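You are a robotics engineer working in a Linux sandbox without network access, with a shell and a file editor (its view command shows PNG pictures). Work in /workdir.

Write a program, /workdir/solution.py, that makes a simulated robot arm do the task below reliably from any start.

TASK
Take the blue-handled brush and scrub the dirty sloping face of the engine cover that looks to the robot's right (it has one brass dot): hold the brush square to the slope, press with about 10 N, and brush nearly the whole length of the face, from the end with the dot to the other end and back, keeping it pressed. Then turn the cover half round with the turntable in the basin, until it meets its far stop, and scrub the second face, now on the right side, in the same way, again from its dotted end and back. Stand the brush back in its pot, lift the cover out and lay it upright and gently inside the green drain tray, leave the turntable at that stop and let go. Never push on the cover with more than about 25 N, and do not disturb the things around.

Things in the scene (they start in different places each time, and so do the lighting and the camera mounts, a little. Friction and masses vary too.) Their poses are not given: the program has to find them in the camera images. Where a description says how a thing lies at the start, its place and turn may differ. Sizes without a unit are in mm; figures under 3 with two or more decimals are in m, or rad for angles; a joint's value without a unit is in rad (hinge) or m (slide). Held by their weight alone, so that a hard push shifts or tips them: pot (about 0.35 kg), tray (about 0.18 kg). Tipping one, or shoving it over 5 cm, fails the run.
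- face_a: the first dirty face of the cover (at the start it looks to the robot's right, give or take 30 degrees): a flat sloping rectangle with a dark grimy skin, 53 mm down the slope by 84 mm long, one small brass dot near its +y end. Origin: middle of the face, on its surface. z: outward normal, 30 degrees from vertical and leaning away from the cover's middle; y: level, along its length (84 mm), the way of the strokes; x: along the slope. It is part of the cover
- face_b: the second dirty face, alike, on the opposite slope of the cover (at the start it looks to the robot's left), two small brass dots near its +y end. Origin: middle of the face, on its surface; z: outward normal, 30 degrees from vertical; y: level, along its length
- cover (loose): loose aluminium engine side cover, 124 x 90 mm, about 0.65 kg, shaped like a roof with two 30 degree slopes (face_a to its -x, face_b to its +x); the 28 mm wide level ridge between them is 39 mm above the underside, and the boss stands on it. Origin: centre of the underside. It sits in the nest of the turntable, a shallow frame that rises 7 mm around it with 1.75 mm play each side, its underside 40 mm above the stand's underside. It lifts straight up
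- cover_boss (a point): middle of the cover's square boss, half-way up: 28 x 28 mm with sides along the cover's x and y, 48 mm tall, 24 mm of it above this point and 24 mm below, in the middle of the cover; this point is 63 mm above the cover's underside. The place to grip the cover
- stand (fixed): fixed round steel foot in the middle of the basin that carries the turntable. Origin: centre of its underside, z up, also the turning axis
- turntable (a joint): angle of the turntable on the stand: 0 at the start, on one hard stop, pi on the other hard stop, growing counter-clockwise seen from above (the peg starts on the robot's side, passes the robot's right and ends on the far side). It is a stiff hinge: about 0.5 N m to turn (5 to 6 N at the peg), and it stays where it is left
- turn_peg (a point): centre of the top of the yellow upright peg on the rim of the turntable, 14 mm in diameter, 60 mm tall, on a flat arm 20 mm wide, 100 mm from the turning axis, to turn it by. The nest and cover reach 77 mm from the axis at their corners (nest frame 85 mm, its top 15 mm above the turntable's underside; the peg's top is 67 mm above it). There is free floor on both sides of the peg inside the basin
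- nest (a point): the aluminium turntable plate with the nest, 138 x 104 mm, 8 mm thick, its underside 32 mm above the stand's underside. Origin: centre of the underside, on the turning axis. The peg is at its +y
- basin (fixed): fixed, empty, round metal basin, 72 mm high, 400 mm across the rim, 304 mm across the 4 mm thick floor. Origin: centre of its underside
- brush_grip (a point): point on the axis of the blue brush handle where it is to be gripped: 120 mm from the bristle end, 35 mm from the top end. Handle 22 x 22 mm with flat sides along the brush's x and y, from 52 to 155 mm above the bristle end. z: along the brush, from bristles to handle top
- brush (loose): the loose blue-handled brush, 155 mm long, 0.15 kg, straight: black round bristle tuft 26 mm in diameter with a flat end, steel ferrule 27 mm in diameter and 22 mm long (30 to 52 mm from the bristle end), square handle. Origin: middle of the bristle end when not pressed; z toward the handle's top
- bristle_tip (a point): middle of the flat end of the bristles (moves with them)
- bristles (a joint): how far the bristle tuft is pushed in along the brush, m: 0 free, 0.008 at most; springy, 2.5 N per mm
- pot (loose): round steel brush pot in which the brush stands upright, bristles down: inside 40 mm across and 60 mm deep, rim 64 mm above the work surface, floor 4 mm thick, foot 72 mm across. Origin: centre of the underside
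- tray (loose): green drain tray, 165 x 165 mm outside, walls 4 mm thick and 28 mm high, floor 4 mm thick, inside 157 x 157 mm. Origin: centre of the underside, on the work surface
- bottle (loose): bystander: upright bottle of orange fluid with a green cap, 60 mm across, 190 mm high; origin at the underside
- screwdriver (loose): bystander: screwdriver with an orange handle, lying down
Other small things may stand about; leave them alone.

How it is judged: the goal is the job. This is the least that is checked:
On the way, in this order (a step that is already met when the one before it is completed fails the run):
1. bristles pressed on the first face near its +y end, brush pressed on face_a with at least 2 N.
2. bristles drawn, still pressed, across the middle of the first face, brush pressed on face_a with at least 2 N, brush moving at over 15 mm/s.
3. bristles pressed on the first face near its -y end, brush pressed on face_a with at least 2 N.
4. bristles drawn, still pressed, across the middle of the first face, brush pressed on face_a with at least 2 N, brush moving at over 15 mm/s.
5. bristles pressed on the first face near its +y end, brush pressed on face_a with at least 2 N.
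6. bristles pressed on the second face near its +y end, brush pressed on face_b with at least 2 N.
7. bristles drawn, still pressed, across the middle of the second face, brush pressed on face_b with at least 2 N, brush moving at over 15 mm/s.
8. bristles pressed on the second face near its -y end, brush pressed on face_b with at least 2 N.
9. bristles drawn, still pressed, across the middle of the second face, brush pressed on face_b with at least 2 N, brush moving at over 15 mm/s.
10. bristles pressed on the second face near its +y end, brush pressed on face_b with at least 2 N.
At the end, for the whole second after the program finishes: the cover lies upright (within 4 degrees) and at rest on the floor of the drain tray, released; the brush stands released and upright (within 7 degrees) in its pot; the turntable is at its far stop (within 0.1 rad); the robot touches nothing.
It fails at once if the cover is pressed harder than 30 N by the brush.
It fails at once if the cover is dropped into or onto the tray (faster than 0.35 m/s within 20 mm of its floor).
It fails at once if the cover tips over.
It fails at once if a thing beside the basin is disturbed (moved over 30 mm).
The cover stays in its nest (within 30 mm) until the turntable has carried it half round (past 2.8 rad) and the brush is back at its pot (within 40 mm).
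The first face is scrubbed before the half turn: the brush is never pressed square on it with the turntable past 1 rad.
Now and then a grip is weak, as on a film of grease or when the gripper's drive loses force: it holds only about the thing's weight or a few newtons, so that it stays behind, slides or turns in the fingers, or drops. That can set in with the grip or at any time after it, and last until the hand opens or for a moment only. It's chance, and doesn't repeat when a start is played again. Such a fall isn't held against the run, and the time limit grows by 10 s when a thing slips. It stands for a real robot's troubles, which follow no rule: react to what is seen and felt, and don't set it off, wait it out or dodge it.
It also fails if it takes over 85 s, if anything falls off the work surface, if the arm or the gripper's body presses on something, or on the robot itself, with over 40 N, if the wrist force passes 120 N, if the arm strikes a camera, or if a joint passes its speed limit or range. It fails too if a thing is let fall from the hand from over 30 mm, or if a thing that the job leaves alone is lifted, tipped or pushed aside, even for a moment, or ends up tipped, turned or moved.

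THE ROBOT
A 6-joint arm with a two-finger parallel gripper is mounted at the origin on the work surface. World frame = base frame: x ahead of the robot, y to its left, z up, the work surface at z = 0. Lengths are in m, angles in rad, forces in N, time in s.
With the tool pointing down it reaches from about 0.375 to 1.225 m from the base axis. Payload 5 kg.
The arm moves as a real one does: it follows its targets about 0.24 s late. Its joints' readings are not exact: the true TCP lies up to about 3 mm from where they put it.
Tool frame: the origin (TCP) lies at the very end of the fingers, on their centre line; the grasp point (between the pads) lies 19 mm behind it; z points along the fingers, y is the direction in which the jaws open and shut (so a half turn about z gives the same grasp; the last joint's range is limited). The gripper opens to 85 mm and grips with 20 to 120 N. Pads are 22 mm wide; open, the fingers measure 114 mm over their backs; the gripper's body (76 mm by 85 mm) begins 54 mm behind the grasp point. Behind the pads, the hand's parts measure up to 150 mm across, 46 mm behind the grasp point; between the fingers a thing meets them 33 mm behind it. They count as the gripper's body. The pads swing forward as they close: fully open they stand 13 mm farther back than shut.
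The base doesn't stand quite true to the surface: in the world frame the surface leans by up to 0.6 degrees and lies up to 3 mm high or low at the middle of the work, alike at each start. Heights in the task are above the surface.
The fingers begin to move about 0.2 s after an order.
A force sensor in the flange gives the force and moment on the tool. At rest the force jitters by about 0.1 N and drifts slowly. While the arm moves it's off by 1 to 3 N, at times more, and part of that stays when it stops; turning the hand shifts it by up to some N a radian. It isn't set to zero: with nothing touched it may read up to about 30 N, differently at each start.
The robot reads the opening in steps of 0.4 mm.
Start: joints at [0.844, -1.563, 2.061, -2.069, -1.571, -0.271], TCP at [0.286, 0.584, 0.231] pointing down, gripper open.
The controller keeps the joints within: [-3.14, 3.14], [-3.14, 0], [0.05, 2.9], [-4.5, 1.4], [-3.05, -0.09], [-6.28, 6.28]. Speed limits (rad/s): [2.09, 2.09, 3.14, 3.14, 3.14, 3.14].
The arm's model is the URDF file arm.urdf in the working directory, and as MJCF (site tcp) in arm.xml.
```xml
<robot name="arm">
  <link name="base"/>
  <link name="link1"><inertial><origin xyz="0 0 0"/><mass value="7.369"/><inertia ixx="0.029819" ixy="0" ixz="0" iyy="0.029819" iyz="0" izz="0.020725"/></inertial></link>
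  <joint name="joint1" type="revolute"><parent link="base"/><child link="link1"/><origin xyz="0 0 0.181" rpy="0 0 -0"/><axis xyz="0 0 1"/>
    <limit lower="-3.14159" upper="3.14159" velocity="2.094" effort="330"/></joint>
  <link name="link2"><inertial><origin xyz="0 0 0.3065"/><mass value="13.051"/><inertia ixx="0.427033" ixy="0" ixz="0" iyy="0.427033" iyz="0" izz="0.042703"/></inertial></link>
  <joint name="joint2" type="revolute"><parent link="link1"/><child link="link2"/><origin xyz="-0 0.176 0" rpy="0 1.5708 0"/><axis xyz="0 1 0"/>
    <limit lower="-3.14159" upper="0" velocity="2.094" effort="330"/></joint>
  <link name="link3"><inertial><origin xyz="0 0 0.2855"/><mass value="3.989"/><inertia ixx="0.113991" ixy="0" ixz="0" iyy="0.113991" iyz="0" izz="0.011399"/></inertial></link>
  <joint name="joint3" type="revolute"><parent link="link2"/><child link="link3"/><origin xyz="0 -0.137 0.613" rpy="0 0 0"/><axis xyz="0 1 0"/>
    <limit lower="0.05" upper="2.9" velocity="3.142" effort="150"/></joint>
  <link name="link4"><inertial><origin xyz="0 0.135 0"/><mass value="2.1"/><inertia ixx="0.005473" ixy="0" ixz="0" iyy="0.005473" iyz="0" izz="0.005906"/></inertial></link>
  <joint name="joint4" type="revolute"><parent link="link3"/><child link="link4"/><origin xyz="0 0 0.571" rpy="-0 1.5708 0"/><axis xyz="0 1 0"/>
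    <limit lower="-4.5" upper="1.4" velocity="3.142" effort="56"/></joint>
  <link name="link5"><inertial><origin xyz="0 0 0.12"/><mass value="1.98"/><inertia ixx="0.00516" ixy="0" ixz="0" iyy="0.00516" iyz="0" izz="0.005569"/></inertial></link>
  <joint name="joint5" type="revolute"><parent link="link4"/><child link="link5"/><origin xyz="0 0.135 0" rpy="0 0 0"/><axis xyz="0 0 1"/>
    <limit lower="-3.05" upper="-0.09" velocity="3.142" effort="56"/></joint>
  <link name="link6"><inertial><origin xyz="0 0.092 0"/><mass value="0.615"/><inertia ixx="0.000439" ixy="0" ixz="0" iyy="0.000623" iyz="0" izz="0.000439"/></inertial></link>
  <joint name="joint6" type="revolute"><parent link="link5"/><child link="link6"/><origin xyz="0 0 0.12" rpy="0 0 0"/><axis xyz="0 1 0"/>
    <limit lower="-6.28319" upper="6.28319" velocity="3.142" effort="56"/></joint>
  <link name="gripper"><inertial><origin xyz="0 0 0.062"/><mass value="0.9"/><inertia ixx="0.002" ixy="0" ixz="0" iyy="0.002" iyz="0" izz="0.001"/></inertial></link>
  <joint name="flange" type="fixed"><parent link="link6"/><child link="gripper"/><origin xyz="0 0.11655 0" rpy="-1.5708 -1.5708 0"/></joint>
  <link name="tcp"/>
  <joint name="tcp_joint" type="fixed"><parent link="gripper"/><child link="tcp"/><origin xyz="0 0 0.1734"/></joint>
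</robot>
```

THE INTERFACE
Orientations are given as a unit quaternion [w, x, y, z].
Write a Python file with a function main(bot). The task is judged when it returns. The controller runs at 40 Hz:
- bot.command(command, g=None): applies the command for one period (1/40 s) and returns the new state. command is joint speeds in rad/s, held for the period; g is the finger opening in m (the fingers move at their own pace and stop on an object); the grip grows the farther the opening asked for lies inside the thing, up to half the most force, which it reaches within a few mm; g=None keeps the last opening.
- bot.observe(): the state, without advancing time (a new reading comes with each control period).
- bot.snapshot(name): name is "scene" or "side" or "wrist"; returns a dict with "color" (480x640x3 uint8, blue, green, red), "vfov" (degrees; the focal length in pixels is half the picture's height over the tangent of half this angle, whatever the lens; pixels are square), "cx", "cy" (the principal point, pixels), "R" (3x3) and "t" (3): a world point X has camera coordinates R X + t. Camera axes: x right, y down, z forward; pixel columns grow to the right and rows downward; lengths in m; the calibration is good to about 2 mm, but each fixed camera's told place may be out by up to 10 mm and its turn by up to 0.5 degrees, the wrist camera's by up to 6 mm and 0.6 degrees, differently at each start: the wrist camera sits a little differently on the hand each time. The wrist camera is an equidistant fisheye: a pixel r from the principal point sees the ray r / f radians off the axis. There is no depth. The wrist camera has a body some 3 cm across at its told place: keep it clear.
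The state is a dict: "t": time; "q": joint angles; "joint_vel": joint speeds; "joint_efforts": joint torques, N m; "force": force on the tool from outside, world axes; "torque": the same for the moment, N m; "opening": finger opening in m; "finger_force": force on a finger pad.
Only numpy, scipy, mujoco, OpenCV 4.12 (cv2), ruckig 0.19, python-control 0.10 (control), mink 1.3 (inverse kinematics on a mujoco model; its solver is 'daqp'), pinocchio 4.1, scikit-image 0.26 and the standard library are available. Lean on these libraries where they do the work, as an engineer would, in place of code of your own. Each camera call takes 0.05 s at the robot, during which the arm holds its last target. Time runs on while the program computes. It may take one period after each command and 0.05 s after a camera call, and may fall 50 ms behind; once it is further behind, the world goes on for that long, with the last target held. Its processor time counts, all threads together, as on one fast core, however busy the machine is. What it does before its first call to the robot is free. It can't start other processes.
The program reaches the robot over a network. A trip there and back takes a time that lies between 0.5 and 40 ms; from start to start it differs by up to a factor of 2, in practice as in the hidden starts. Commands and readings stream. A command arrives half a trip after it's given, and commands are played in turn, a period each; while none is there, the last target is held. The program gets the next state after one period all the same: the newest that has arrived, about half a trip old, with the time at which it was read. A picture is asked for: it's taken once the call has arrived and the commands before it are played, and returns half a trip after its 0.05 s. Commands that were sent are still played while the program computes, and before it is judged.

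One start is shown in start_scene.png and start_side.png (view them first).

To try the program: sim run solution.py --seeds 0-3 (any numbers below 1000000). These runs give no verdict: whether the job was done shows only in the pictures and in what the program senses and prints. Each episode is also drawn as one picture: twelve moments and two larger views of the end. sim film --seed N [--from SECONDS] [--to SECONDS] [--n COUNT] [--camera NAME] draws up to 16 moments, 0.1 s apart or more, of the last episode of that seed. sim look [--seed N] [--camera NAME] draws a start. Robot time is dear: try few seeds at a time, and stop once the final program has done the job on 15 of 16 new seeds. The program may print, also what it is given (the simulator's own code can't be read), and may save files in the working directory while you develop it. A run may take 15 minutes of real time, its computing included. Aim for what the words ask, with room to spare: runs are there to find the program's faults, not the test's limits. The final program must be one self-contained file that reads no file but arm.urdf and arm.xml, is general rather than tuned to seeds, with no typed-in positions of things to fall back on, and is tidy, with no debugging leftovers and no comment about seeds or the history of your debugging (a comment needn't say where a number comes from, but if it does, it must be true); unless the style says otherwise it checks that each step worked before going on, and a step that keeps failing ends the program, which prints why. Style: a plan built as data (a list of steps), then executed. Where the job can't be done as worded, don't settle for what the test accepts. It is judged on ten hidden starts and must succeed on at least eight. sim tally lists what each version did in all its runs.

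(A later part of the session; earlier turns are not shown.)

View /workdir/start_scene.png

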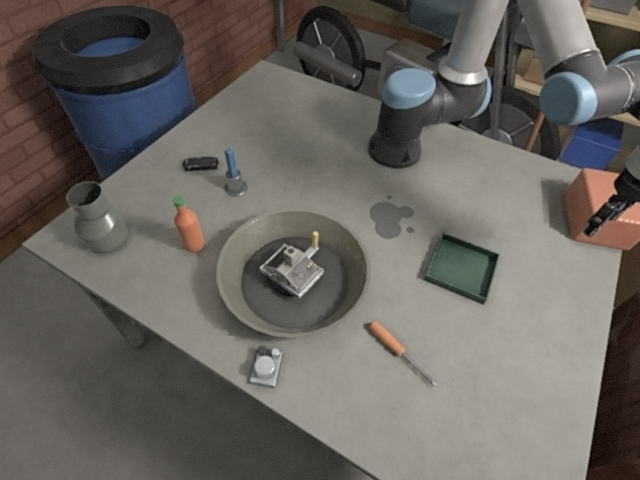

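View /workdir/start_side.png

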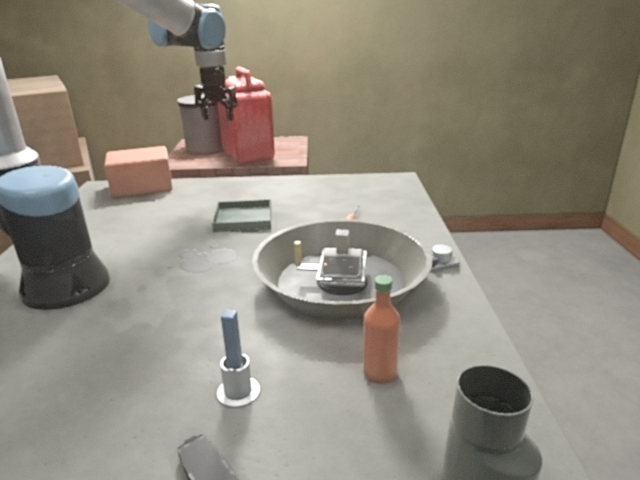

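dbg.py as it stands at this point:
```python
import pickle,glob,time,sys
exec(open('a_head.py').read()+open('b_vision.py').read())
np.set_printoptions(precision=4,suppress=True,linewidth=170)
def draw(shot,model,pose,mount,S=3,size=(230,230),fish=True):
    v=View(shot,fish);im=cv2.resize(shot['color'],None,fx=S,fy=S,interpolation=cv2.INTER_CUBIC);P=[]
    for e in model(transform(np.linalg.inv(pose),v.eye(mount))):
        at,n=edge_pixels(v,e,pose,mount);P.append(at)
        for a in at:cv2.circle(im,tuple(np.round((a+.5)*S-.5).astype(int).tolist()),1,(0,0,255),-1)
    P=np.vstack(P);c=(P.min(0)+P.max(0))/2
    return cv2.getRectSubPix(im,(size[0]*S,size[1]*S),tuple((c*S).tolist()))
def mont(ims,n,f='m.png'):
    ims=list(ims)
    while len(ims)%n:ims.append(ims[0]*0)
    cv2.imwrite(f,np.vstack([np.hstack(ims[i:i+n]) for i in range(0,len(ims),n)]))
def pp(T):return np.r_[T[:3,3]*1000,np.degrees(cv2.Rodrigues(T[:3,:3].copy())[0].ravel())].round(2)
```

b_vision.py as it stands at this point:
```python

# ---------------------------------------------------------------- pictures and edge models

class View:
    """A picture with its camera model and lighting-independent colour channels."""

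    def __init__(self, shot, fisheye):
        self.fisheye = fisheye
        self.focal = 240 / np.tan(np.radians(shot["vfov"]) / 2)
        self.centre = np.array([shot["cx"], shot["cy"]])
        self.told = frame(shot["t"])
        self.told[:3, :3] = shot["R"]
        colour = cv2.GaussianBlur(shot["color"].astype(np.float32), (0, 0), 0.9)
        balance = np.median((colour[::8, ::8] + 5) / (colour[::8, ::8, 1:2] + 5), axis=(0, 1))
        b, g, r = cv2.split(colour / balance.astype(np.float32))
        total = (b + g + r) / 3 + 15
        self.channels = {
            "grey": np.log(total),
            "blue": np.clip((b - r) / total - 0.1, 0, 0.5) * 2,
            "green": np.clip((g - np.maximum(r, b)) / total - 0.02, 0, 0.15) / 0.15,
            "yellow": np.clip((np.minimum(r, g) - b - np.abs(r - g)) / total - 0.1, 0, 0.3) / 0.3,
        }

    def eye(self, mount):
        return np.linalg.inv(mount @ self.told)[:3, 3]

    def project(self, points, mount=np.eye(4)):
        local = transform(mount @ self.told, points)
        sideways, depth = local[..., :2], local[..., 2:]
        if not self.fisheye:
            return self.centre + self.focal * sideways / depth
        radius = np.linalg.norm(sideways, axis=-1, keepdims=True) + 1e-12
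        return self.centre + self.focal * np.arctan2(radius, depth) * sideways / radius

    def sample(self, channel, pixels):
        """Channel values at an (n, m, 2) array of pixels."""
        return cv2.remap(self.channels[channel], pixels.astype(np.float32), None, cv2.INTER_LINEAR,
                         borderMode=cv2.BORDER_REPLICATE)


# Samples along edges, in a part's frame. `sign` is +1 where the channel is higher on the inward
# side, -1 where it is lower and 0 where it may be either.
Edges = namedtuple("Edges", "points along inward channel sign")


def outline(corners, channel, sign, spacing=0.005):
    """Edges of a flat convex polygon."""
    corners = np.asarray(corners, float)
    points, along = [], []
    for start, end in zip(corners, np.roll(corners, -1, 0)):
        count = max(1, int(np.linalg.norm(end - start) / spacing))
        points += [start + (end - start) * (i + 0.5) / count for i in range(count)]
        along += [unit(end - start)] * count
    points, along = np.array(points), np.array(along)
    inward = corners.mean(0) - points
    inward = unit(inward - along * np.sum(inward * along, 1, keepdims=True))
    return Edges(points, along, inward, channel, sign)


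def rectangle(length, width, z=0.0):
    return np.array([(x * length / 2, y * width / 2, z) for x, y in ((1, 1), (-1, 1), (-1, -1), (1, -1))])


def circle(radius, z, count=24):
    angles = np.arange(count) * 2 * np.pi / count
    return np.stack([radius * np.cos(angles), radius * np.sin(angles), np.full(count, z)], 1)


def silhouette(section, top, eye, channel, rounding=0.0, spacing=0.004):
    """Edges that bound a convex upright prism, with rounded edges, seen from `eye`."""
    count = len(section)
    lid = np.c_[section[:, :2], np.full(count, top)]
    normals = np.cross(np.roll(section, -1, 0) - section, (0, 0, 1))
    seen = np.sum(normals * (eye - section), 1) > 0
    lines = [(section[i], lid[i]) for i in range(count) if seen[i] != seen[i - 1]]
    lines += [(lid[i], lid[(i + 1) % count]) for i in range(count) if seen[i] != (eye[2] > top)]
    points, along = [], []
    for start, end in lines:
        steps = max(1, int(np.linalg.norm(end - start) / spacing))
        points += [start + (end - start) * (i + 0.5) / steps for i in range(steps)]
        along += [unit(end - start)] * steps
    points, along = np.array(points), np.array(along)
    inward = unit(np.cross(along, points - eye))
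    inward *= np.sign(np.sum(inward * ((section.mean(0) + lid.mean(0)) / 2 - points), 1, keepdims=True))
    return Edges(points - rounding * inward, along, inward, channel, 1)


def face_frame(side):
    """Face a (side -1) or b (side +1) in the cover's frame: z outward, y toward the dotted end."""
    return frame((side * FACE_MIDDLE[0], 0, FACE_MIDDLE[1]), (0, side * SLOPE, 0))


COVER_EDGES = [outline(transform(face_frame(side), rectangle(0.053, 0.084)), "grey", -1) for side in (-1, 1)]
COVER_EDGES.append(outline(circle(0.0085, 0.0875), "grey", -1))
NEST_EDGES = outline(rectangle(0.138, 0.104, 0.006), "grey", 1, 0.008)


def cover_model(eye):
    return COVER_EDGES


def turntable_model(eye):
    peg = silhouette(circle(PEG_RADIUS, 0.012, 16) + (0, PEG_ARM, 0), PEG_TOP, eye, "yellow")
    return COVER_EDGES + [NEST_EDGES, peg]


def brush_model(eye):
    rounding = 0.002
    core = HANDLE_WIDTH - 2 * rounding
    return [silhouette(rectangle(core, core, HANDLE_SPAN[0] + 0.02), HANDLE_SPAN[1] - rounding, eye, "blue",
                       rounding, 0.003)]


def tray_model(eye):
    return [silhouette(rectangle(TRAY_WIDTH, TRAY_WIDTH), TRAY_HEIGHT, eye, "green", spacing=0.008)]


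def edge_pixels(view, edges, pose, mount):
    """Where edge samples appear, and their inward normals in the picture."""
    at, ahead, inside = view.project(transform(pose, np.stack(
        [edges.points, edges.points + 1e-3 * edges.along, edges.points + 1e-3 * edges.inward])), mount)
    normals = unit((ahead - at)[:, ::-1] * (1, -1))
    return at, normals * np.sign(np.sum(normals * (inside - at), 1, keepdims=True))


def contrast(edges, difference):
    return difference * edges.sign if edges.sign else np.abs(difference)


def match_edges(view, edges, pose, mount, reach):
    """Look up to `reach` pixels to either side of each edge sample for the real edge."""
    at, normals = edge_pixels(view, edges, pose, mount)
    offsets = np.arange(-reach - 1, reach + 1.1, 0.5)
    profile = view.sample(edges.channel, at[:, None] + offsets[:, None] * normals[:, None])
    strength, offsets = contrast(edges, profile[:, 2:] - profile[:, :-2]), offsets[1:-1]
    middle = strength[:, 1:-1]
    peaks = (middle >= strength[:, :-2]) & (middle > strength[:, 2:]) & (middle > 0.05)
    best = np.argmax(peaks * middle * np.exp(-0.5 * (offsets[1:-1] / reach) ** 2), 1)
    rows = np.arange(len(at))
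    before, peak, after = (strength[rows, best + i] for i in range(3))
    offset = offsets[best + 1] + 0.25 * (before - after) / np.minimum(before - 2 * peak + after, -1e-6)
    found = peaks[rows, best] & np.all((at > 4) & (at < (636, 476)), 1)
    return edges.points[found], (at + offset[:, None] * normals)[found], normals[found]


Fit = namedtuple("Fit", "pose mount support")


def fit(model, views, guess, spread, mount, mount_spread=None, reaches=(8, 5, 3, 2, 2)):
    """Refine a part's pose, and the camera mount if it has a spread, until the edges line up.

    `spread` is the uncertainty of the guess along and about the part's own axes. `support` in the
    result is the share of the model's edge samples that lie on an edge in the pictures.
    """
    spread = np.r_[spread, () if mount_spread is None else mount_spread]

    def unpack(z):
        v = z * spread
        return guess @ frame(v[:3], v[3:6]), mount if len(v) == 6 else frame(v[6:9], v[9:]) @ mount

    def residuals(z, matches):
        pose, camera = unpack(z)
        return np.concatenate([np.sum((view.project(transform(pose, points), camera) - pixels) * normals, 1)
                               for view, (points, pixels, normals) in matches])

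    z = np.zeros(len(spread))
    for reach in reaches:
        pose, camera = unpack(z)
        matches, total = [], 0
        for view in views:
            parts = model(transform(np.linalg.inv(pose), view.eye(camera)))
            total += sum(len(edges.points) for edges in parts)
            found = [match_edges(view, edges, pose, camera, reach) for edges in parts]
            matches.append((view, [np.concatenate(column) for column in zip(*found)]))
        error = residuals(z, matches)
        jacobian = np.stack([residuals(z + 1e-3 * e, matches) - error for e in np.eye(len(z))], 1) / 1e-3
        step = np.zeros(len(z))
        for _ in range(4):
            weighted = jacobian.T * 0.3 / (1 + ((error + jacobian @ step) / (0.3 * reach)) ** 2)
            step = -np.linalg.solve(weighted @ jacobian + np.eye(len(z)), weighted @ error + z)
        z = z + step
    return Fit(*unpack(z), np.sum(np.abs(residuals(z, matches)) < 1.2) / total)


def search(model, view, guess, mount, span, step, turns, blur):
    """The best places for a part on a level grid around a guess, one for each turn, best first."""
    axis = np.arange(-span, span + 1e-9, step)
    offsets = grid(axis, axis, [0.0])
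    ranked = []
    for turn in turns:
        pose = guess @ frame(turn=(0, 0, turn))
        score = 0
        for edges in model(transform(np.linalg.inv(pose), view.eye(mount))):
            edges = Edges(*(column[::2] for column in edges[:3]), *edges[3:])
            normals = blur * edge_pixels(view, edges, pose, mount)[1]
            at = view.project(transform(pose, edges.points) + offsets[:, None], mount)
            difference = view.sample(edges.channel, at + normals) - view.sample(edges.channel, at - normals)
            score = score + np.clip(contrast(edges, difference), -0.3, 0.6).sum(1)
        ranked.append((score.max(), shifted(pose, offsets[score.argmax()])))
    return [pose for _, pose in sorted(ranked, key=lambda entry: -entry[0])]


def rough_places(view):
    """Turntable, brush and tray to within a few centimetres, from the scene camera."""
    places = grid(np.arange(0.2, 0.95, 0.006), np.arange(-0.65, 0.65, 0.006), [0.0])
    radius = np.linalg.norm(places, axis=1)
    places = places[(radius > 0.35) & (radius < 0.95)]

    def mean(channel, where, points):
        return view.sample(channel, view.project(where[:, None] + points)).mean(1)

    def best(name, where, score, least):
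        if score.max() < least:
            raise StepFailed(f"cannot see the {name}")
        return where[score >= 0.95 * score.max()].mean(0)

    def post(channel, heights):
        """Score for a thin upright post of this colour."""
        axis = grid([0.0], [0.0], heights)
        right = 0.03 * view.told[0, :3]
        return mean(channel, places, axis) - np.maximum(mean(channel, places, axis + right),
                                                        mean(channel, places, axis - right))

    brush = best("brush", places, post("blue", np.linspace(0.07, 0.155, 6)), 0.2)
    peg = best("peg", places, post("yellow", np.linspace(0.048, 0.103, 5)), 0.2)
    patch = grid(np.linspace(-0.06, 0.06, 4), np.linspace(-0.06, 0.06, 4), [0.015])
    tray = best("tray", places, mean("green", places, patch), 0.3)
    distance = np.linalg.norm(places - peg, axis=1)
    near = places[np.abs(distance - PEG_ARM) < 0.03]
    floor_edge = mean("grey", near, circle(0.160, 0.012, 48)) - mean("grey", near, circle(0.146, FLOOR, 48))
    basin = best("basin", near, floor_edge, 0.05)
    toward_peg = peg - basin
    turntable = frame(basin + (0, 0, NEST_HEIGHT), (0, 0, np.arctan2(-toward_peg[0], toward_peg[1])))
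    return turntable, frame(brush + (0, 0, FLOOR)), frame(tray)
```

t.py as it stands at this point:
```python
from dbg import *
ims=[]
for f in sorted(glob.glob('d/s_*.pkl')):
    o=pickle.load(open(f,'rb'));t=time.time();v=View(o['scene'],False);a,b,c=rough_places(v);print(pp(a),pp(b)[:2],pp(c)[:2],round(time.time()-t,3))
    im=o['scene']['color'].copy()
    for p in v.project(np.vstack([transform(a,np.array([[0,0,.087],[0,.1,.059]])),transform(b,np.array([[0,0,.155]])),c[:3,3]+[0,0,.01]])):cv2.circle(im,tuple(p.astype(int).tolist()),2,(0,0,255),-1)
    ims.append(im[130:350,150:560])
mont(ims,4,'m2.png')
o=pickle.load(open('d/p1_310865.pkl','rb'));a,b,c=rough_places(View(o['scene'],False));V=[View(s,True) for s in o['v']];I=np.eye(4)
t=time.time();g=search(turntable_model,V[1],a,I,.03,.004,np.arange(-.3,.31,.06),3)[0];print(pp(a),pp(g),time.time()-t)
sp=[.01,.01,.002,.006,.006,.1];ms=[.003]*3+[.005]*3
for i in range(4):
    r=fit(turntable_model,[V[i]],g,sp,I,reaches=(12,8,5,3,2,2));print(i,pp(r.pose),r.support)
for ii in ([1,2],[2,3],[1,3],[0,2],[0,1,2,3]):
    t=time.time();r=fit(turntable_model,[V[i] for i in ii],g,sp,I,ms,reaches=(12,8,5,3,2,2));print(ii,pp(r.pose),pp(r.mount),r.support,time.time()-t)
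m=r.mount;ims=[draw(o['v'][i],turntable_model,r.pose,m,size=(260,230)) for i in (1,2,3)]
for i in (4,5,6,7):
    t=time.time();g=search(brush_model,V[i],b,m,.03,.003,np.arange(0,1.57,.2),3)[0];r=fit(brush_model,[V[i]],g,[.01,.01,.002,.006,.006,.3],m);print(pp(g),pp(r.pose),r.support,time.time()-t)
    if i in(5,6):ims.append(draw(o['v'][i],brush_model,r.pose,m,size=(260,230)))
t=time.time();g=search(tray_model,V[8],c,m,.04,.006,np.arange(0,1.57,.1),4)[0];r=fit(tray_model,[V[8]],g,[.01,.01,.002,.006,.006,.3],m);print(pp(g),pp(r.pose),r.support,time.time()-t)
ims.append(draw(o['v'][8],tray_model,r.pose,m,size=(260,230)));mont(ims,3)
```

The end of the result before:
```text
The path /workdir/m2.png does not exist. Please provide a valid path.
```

```bash
cd /workdir; python3 - <<'E'
s=open('b_vision.py').read()
a=s.index('    peg = best("peg"');b=s.index('    return turntable, frame(brush')
s=s[:a]+'''    patch = grid(np.linspace(-0.055, 0.055, 3), np.linspace(-0.055, 0.055, 3), [0.015])
    tray = best("tray", places, mean("green", places, patch), 0.3)

    def floor_edge(where, blur):
        """Score for the basin's round floor, which is darker than its wall."""
        outside, inside = (view.sample("grey", view.project(where[:, None] + circle(0.152 + d, 0.008, 32)))
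                           for d in (blur, -blur))
        return np.clip(outside - inside, -0.15, 0.15).mean(1)

    basin = best("basin", places[::5], floor_edge(places[::5], 0.018), 0.05)
    near = places[np.linalg.norm(places - basin, axis=1) < 0.03]
    basin = best("basin", near, floor_edge(near, 0.007), 0.05)
    near = places[np.abs(np.linalg.norm(places - basin, axis=1) - PEG_ARM) < 0.02]
    toward_peg = best("peg", near, post("yellow", near, np.linspace(0.048, 0.103, 6)), 0.05) - basin
    turntable = frame(basin + (0, 0, NEST_HEIGHT), (0, 0, np.arctan2(-toward_peg[0], toward_peg[1])))
'''+s[b:]
s=s.replace('def post(channel, heights)','def post(channel, where, heights)').replace('''mean(channel, places, axis) - np.maximum(mean(channel, places, axis + right),
                                                        mean(channel, places, axis - right))''','''mean(channel, where, axis) - np.maximum(mean(channel, where, axis + right),
                                                       mean(channel, where, axis - right))''').replace('post("blue", np','post("blue", places, np')
s=s.replace('np.clip((np.minimum(r, g) - b - np.abs(r - g)) / total - 0.1, 0, 0.3) / 0.3','np.clip((2 * np.minimum(r, g) - np.maximum(r, g) / 2 - 1.5 * b) / np.median(total[::8, ::8]) - 0.1, 0, 0.4) / 0.4')
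open('b_vision.py','w').write(s)
E
sed -i 's/^ims=\[\]/ims=[];import dbg/' t.py; sed 's/        if score.max() < least:/        print(name,round(float(score.max()),2),end=" ")\n&/' b_vision.py > /tmp/b.py; cp b_vision.py /tmp/b0.py; cp /tmp/b.py b_vision.py; python3 t.py; cp /tmp/b0.py b_vision.py
```

```text
brush 0.6 tray 0.54 basin 0.14 basin 0.13 peg 0.75 [548.   58.   44.    0.    0.   68.4] [ 420.8 -354.8] [366.97 478.83] 0.17
brush 0.79 tray 0.57 basin 0.14 basin 0.12 peg 0.77 [647.6  -36.8   44.     0.     0.   115.36] [ 524. -290.] [480.67 345.33] 0.124
brush 0.75 tray 0.62 basin 0.13 basin 0.11 peg 0.7 [641.6   52.    44.     0.     0.    84.88] [347. 358.] [ 491. -275.] 0.116
brush 0.77 tray 0.62 basin 0.14 basin 0.13 peg 0.86 [544.   -76.    44.     0.     0.    68.53] [ 543.2 -399.2] [395. 457.] 0.122
brush 0.24 tray 0.76 basin 0.14 basin 0.12 peg 0.68 [ 557.   -125.     44.      0.      0.     81.38] [491. 406.] [ 473. -428.] 0.149
brush 0.38 tray 0.42 basin 0.14 basin 0.14 peg 0.77 [552.    54.    44.     0.     0.    61.81] [386. 376.] [ 407.88 -291.76] 0.184
brush 0.71 tray 0.62 basin 0.13 basin 0.13 peg 0.64 [645.5  -42.5   44.     0.     0.   106.05] [491. 265.] [ 410. -299.] 0.178
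brush 0.68 tray 0.39 basin 0.15 basin 0.12 peg 0.82 [560.    46.    44.     0.     0.   103.63] [ 483.5 -242. ] [387. 337.] 0.149
brush 0.65 tray 0.42 basin 0.14 basin 0.12 peg 0.69 [628.   -58.    44.     0.     0.    78.19] [ 414.5 -254. ] [450.   466.67] 0.129
brush 0.75 tray 0.56 basin 0.14 basin 0.13 peg 0.89 [ 599.   -107.     44.      0.      0.     70.56] [ 411.2 -369.2] [461.6 301. ] 0.127
brush 0.55 tray 0.4 basin 0.14 basin 0.12 peg 0.67 [633.2 125.2  44.    0.    0.  109.3] [ 380. -239.] [344.   393.63] 0.175
brush 0.59 tray 0.4 basin 0.14 basin 0.13 peg 0.78 [560.    25.    44.     0.     0.    73.81] [ 516.29 -348.29] [391.2 348.4] 0.136
brush 0.77 tray 0.56 basin 0.14 basin 0.13 peg 0.63 [544.4   49.6   44.     0.     0.   100.63] [ 482. -290.] [350. 445.] 0.14
brush 0.53 tray 0.68 basin 0.14 basin 0.13 peg 0.82 [615.5   -2.    44.     0.     0.    74.86] [485. 442.] [ 467.33 -357.33] 0.13
brush 0.79 tray 0.63 basin 0.14 basin 0.13 peg 0.78 [665.    -2.    44.     0.     0.    88.32] [365. 298.] [ 431.   -319.18] 0.132
brush 0.77 tray 0.49 basin 0.13 basin 0.12 peg 0.75 [630.    71.    44.     0.     0.    80.35] [368. 433.] [ 422.35 -351.41] 0.126
brush 0.79 tray 0.57 basin 0.14 basin 0.12 peg 0.77 [647.6  -36.8   44.     0.     0.   115.36] [629.6  -54.8   44.     0.     0.   111.92] 0.09220385551452637
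0 [629.6  -55.26  42.38  -0.01  -0.06 112.26] 0.5321100917431193
1 [629.25 -55.02  41.21   0.03  -0.13 112.22] 0.5
2 [630.43 -46.47  42.63   0.18  -0.19 112.46] 0.5045871559633027
3 [638.28 -47.57  41.66   0.09  -0.27 112.38] 0.5045871559633027
[1, 2] [633.96 -51.04  43.03   0.04  -0.34 112.38] [-3.86  2.69  2.99 -0.08 -0.19 -0.03] 0.49311926605504586 0.05820894241333008
[2, 3] [633.65 -50.82  43.12   0.09  -0.28 112.42] [-3.39  2.11  2.61 -0.14 -0.23 -0.04] 0.5229357798165137 0.06055188179016113
[1, 3] [633.72 -51.12  42.94   0.05  -0.36 112.37] [-3.95  2.34  3.1  -0.14 -0.12 -0.01] 0.5045871559633027 0.06801486015319824
[0, 2] [633.31 -50.42  42.82   0.15  -0.15 112.31] [-3.28  2.41  3.39 -0.21 -0.09 -0.  ] 0.4380733944954128 0.07306599617004395
[0, 1, 2, 3] [633.81 -50.99  43.     0.08  -0.44 112.41] [-4.4   2.39  2.99 -0.13 -0.04  0.02] 0.5057339449541285 0.13194942474365234
[ 509.   -305.      4.      0.      0.     11.46] [ 511.61 -303.88    4.06    0.05   -0.01   22.64] 0.421875 0.038457393646240234
[ 512.   -305.      4.      0.      0.     11.46] [ 510.21 -305.89    4.06   -0.01    0.     19.07] 0.71875 0.037369728088378906
[ 509.  -305.     4.     0.     0.    57.3] [ 508.57 -304.1     3.97    0.1     0.12   56.94] 0.75 0.03894639015197754
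[ 509.  -305.     4.     0.     0.    57.3] [ 508.72 -304.19    3.94    0.04    0.06   59.43] 0.640625 0.04870176315307617
[494.67 347.33   0.     0.     0.    80.21] [490.33 345.25  -0.81   0.02  -0.05  82.09] 0.825 0.05516314506530762
```

View /workdir/m.png

View /workdir/m2.png

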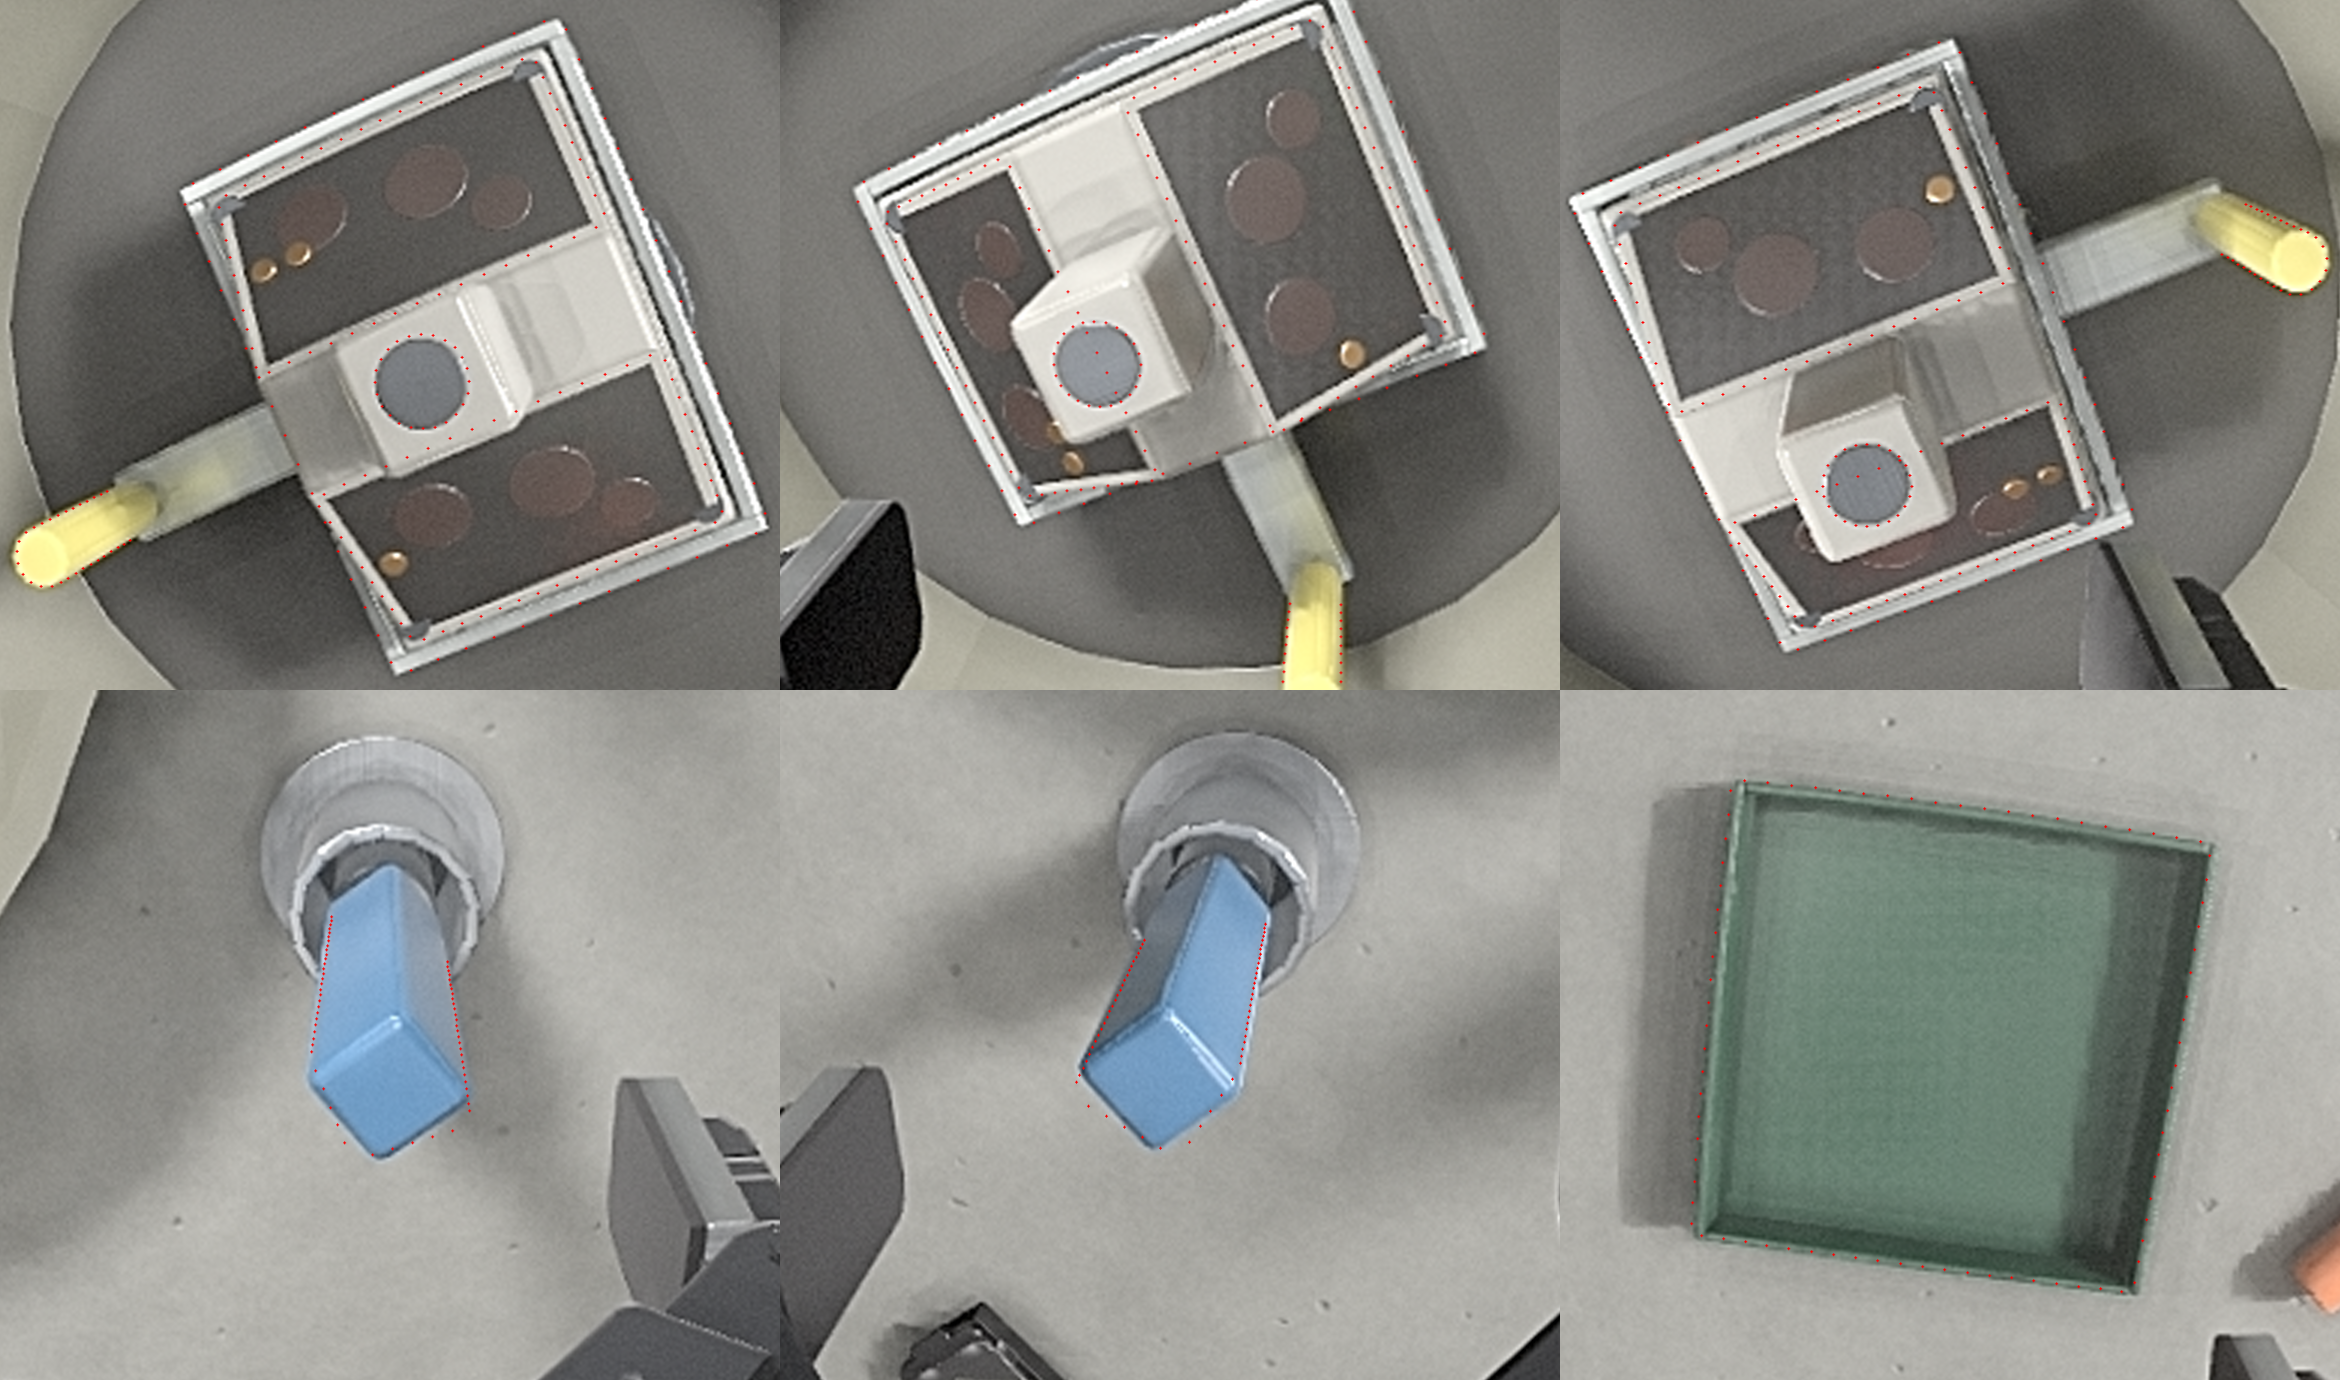

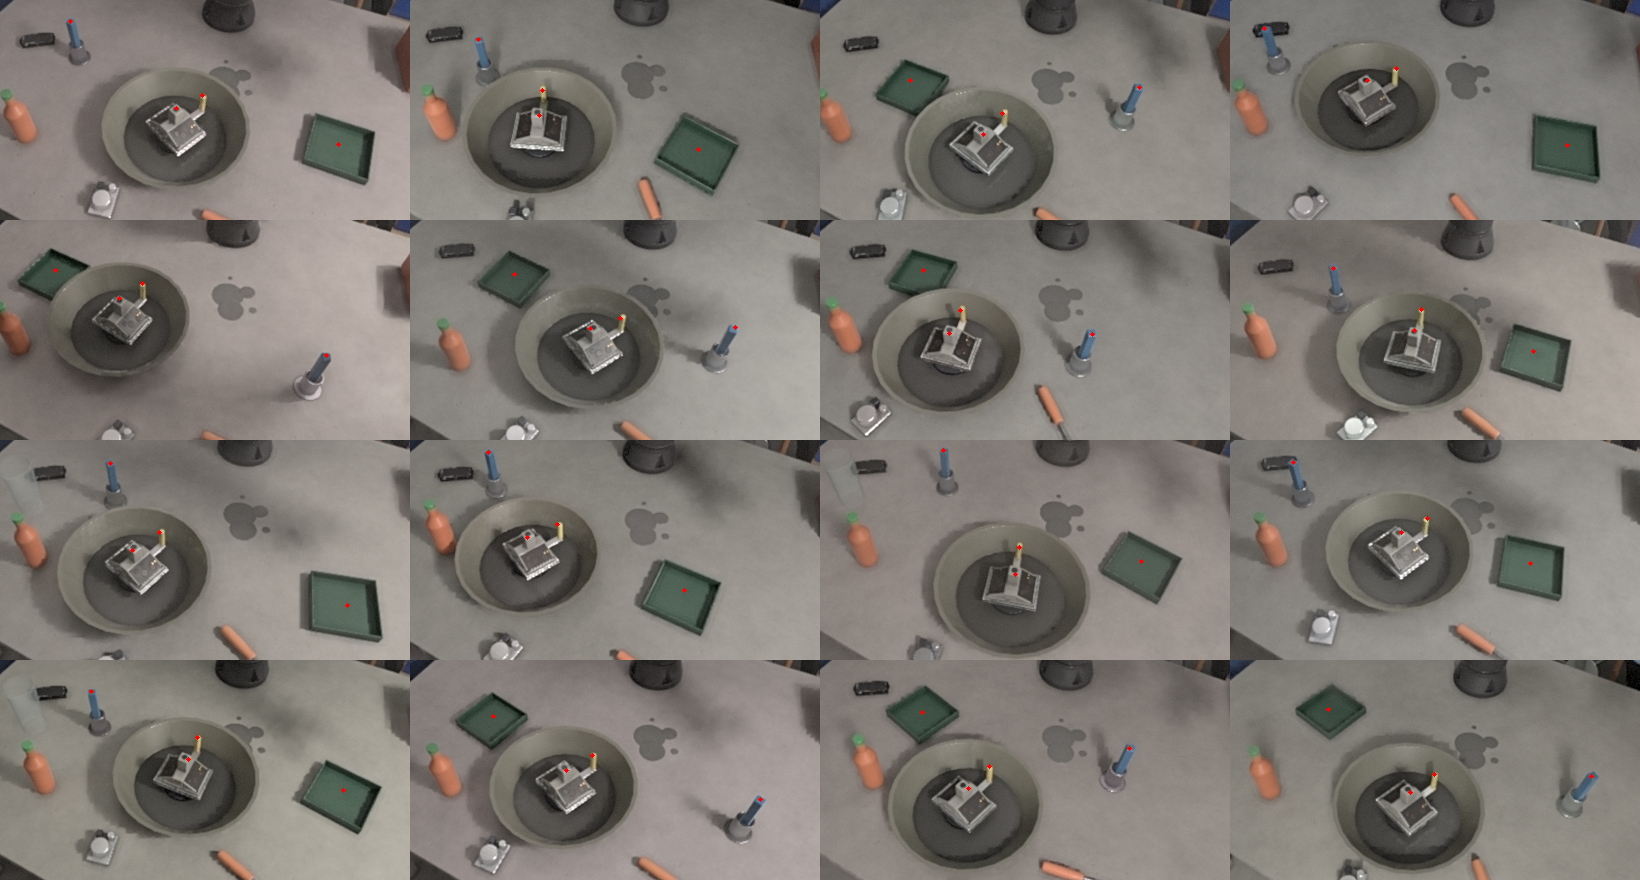

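```bash
cd /workdir; cat > t.py <<'E'
from dbg import *
import dbg
from scipy.optimize import least_squares
o=pickle.load(open('d/p1_310865.pkl','rb'));V=[View(s,True) for s in o['v']];I=np.eye(4)
def parts(d):
    xi,xo,hl,zi,r,zd,nx,ny,nz=d;t=np.tan(SLOPE);P=[]
    def ol(c,n,s):
        c=np.array(c,float);E=[]
        for a,b in zip(c,np.roll(c,-1,0)):E+=[a+(b-a)*(i+.5)/n for i in range(n)]
        E=np.array(E);al=np.repeat(unit(np.roll(c,-1,0)-c),n,0);iw=c.mean(0)-E;iw=unit(iw-al*(iw*al).sum(1,keepdims=True));return Edges(E,al,iw,'grey',s)
    for s in(-1,1):P.append(ol([(s*xi,hl,zi),(s*xo,hl,zi-(xo-xi)*t),(s*xo,-hl,zi-(xo-xi)*t),(s*xi,-hl,zi)],14,-1))
    P.append(ol(circle(r,zd),1,-1));P.append(ol(rectangle(nx,ny,nz),14,1));return P
z=np.r_[.6338,-.051,.043,0,0,np.radians(112.4),-.004,.0024,.003,0,0,0,.0165,.059,.040,.038,.0083,.0875,.138,.104,.006];z0=z.copy()
un=lambda z:(frame(z[:3],z[3:6]),frame(z[6:9],z[9:12]),parts(z[12:]))
for it in range(4):
    T,m,P=un(z);Ms=[]
    for v in V[:4]:
        for k,e in enumerate(P):
            p,px,n=match_edges(v,e,T,m,3);idx=[np.argmin(np.linalg.norm(e.points-a,axis=1)) for a in p];Ms.append((v,k,idx,px,n))
    def res(z):
        T,m,P=un(z);return np.r_[np.concatenate([((v.project(transform(T,P[k].points[i]),m)-px)*n).sum(1) for v,k,i,px,n in Ms]),(z[6:9]-0)/.003*.3,(z[17]-.0875)*3000]
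    r=least_squares(res,z,loss='cauchy',f_scale=.4,x_scale=.001);z=r.x;print(z*1000,np.median(abs(r.fun)))
ims=[]
for i in (4,5,6):
    c=cv2.GaussianBlur(o['v'][i]['color'].astype('f4'),(0,0),.9);b,g,r=cv2.split(c);x=(b-r)/((b+g+r)/3+15)
    ims.append(cv2.resize(np.clip(x[160:340,220:380]*300+40,0,255).astype('u1'),None,fx=4,fy=4))
    print(x[[225,250,280][i-4],230:370:3].round(2))
mont(ims,3)
E
python3 t.py
```

View /workdir/m.png

```text
[ 631.8616  -52.6791   43.1432    1.2449  -11.7238 2024.7299   -1.5015    3.2049    0.5376   -2.1926  -17.1849   63.3721   16.5917   57.4392   38.5832   37.7143
    8.0078   87.5     135.8191  102.4992    7.1052] 0.17265261263757425
[ 632.2366  -52.6082   43.8126    1.6754  -10.8023 2014.1893   -1.9498    2.9592    0.5258   -2.0196  -14.4708   53.0665   16.5557   57.2902   38.4429   37.8387
    8.0327   87.5     135.3903  102.23      7.329 ] 0.15906830486182594
[ 632.248   -52.6039   43.7972    1.5967  -10.71   2013.9361   -1.9348    2.9458    0.5251   -2.0894  -14.5067   52.8368   16.5571   57.2935   38.4451   37.831
    8.0356   87.5     135.4141  102.2093    7.318 ] 0.1500568136895076
[ 632.1541  -52.6613   43.8401    1.7046  -10.6886 2016.7913   -1.8       2.9614    0.5259   -2.1312  -15.254    55.5768   16.5558   57.2801   38.4389   37.8225
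    8.0348   87.5     135.3915  102.2081    7.3028] 0.15126044725057014
[-0.05 -0.05 -0.05 -0.05 -0.04 -0.04 -0.04 -0.04 -0.04 -0.04 -0.04 -0.04 -0.04 -0.04 -0.04 -0.04 -0.04 -0.04 -0.03 -0.03 -0.03 -0.03 -0.02  0.01  0.02  0.03  0.1   0.2
  0.29  0.3   0.3   0.3   0.3   0.27  0.18  0.14  0.12  0.08  0.03  0.02  0.01 -0.01 -0.02 -0.03 -0.03 -0.03 -0.03]
[-0.04 -0.04 -0.04 -0.04 -0.04 -0.04 -0.04 -0.04 -0.04 -0.04 -0.04 -0.04 -0.04 -0.03 -0.03 -0.03 -0.03 -0.03 -0.03 -0.03 -0.01  0.01  0.02  0.05  0.06  0.16  0.31  0.4
  0.4   0.39  0.38  0.37  0.37  0.35  0.26  0.18  0.17  0.16  0.11  0.06  0.04  0.03  0.01 -0.01 -0.03 -0.03 -0.03]
[-0.04 -0.04 -0.04 -0.04 -0.04 -0.03  0.01  0.1   0.13  0.14  0.21  0.37  0.43  0.43  0.43  0.45  0.43  0.42  0.41  0.4   0.39  0.38  0.3   0.08 -0.02 -0.03 -0.03 -0.03
 -0.03 -0.03 -0.03 -0.03 -0.03 -0.03 -0.03 -0.03 -0.03 -0.03 -0.03 -0.03 -0.03 -0.04 -0.04 -0.04 -0.04 -0.04 -0.04]
```

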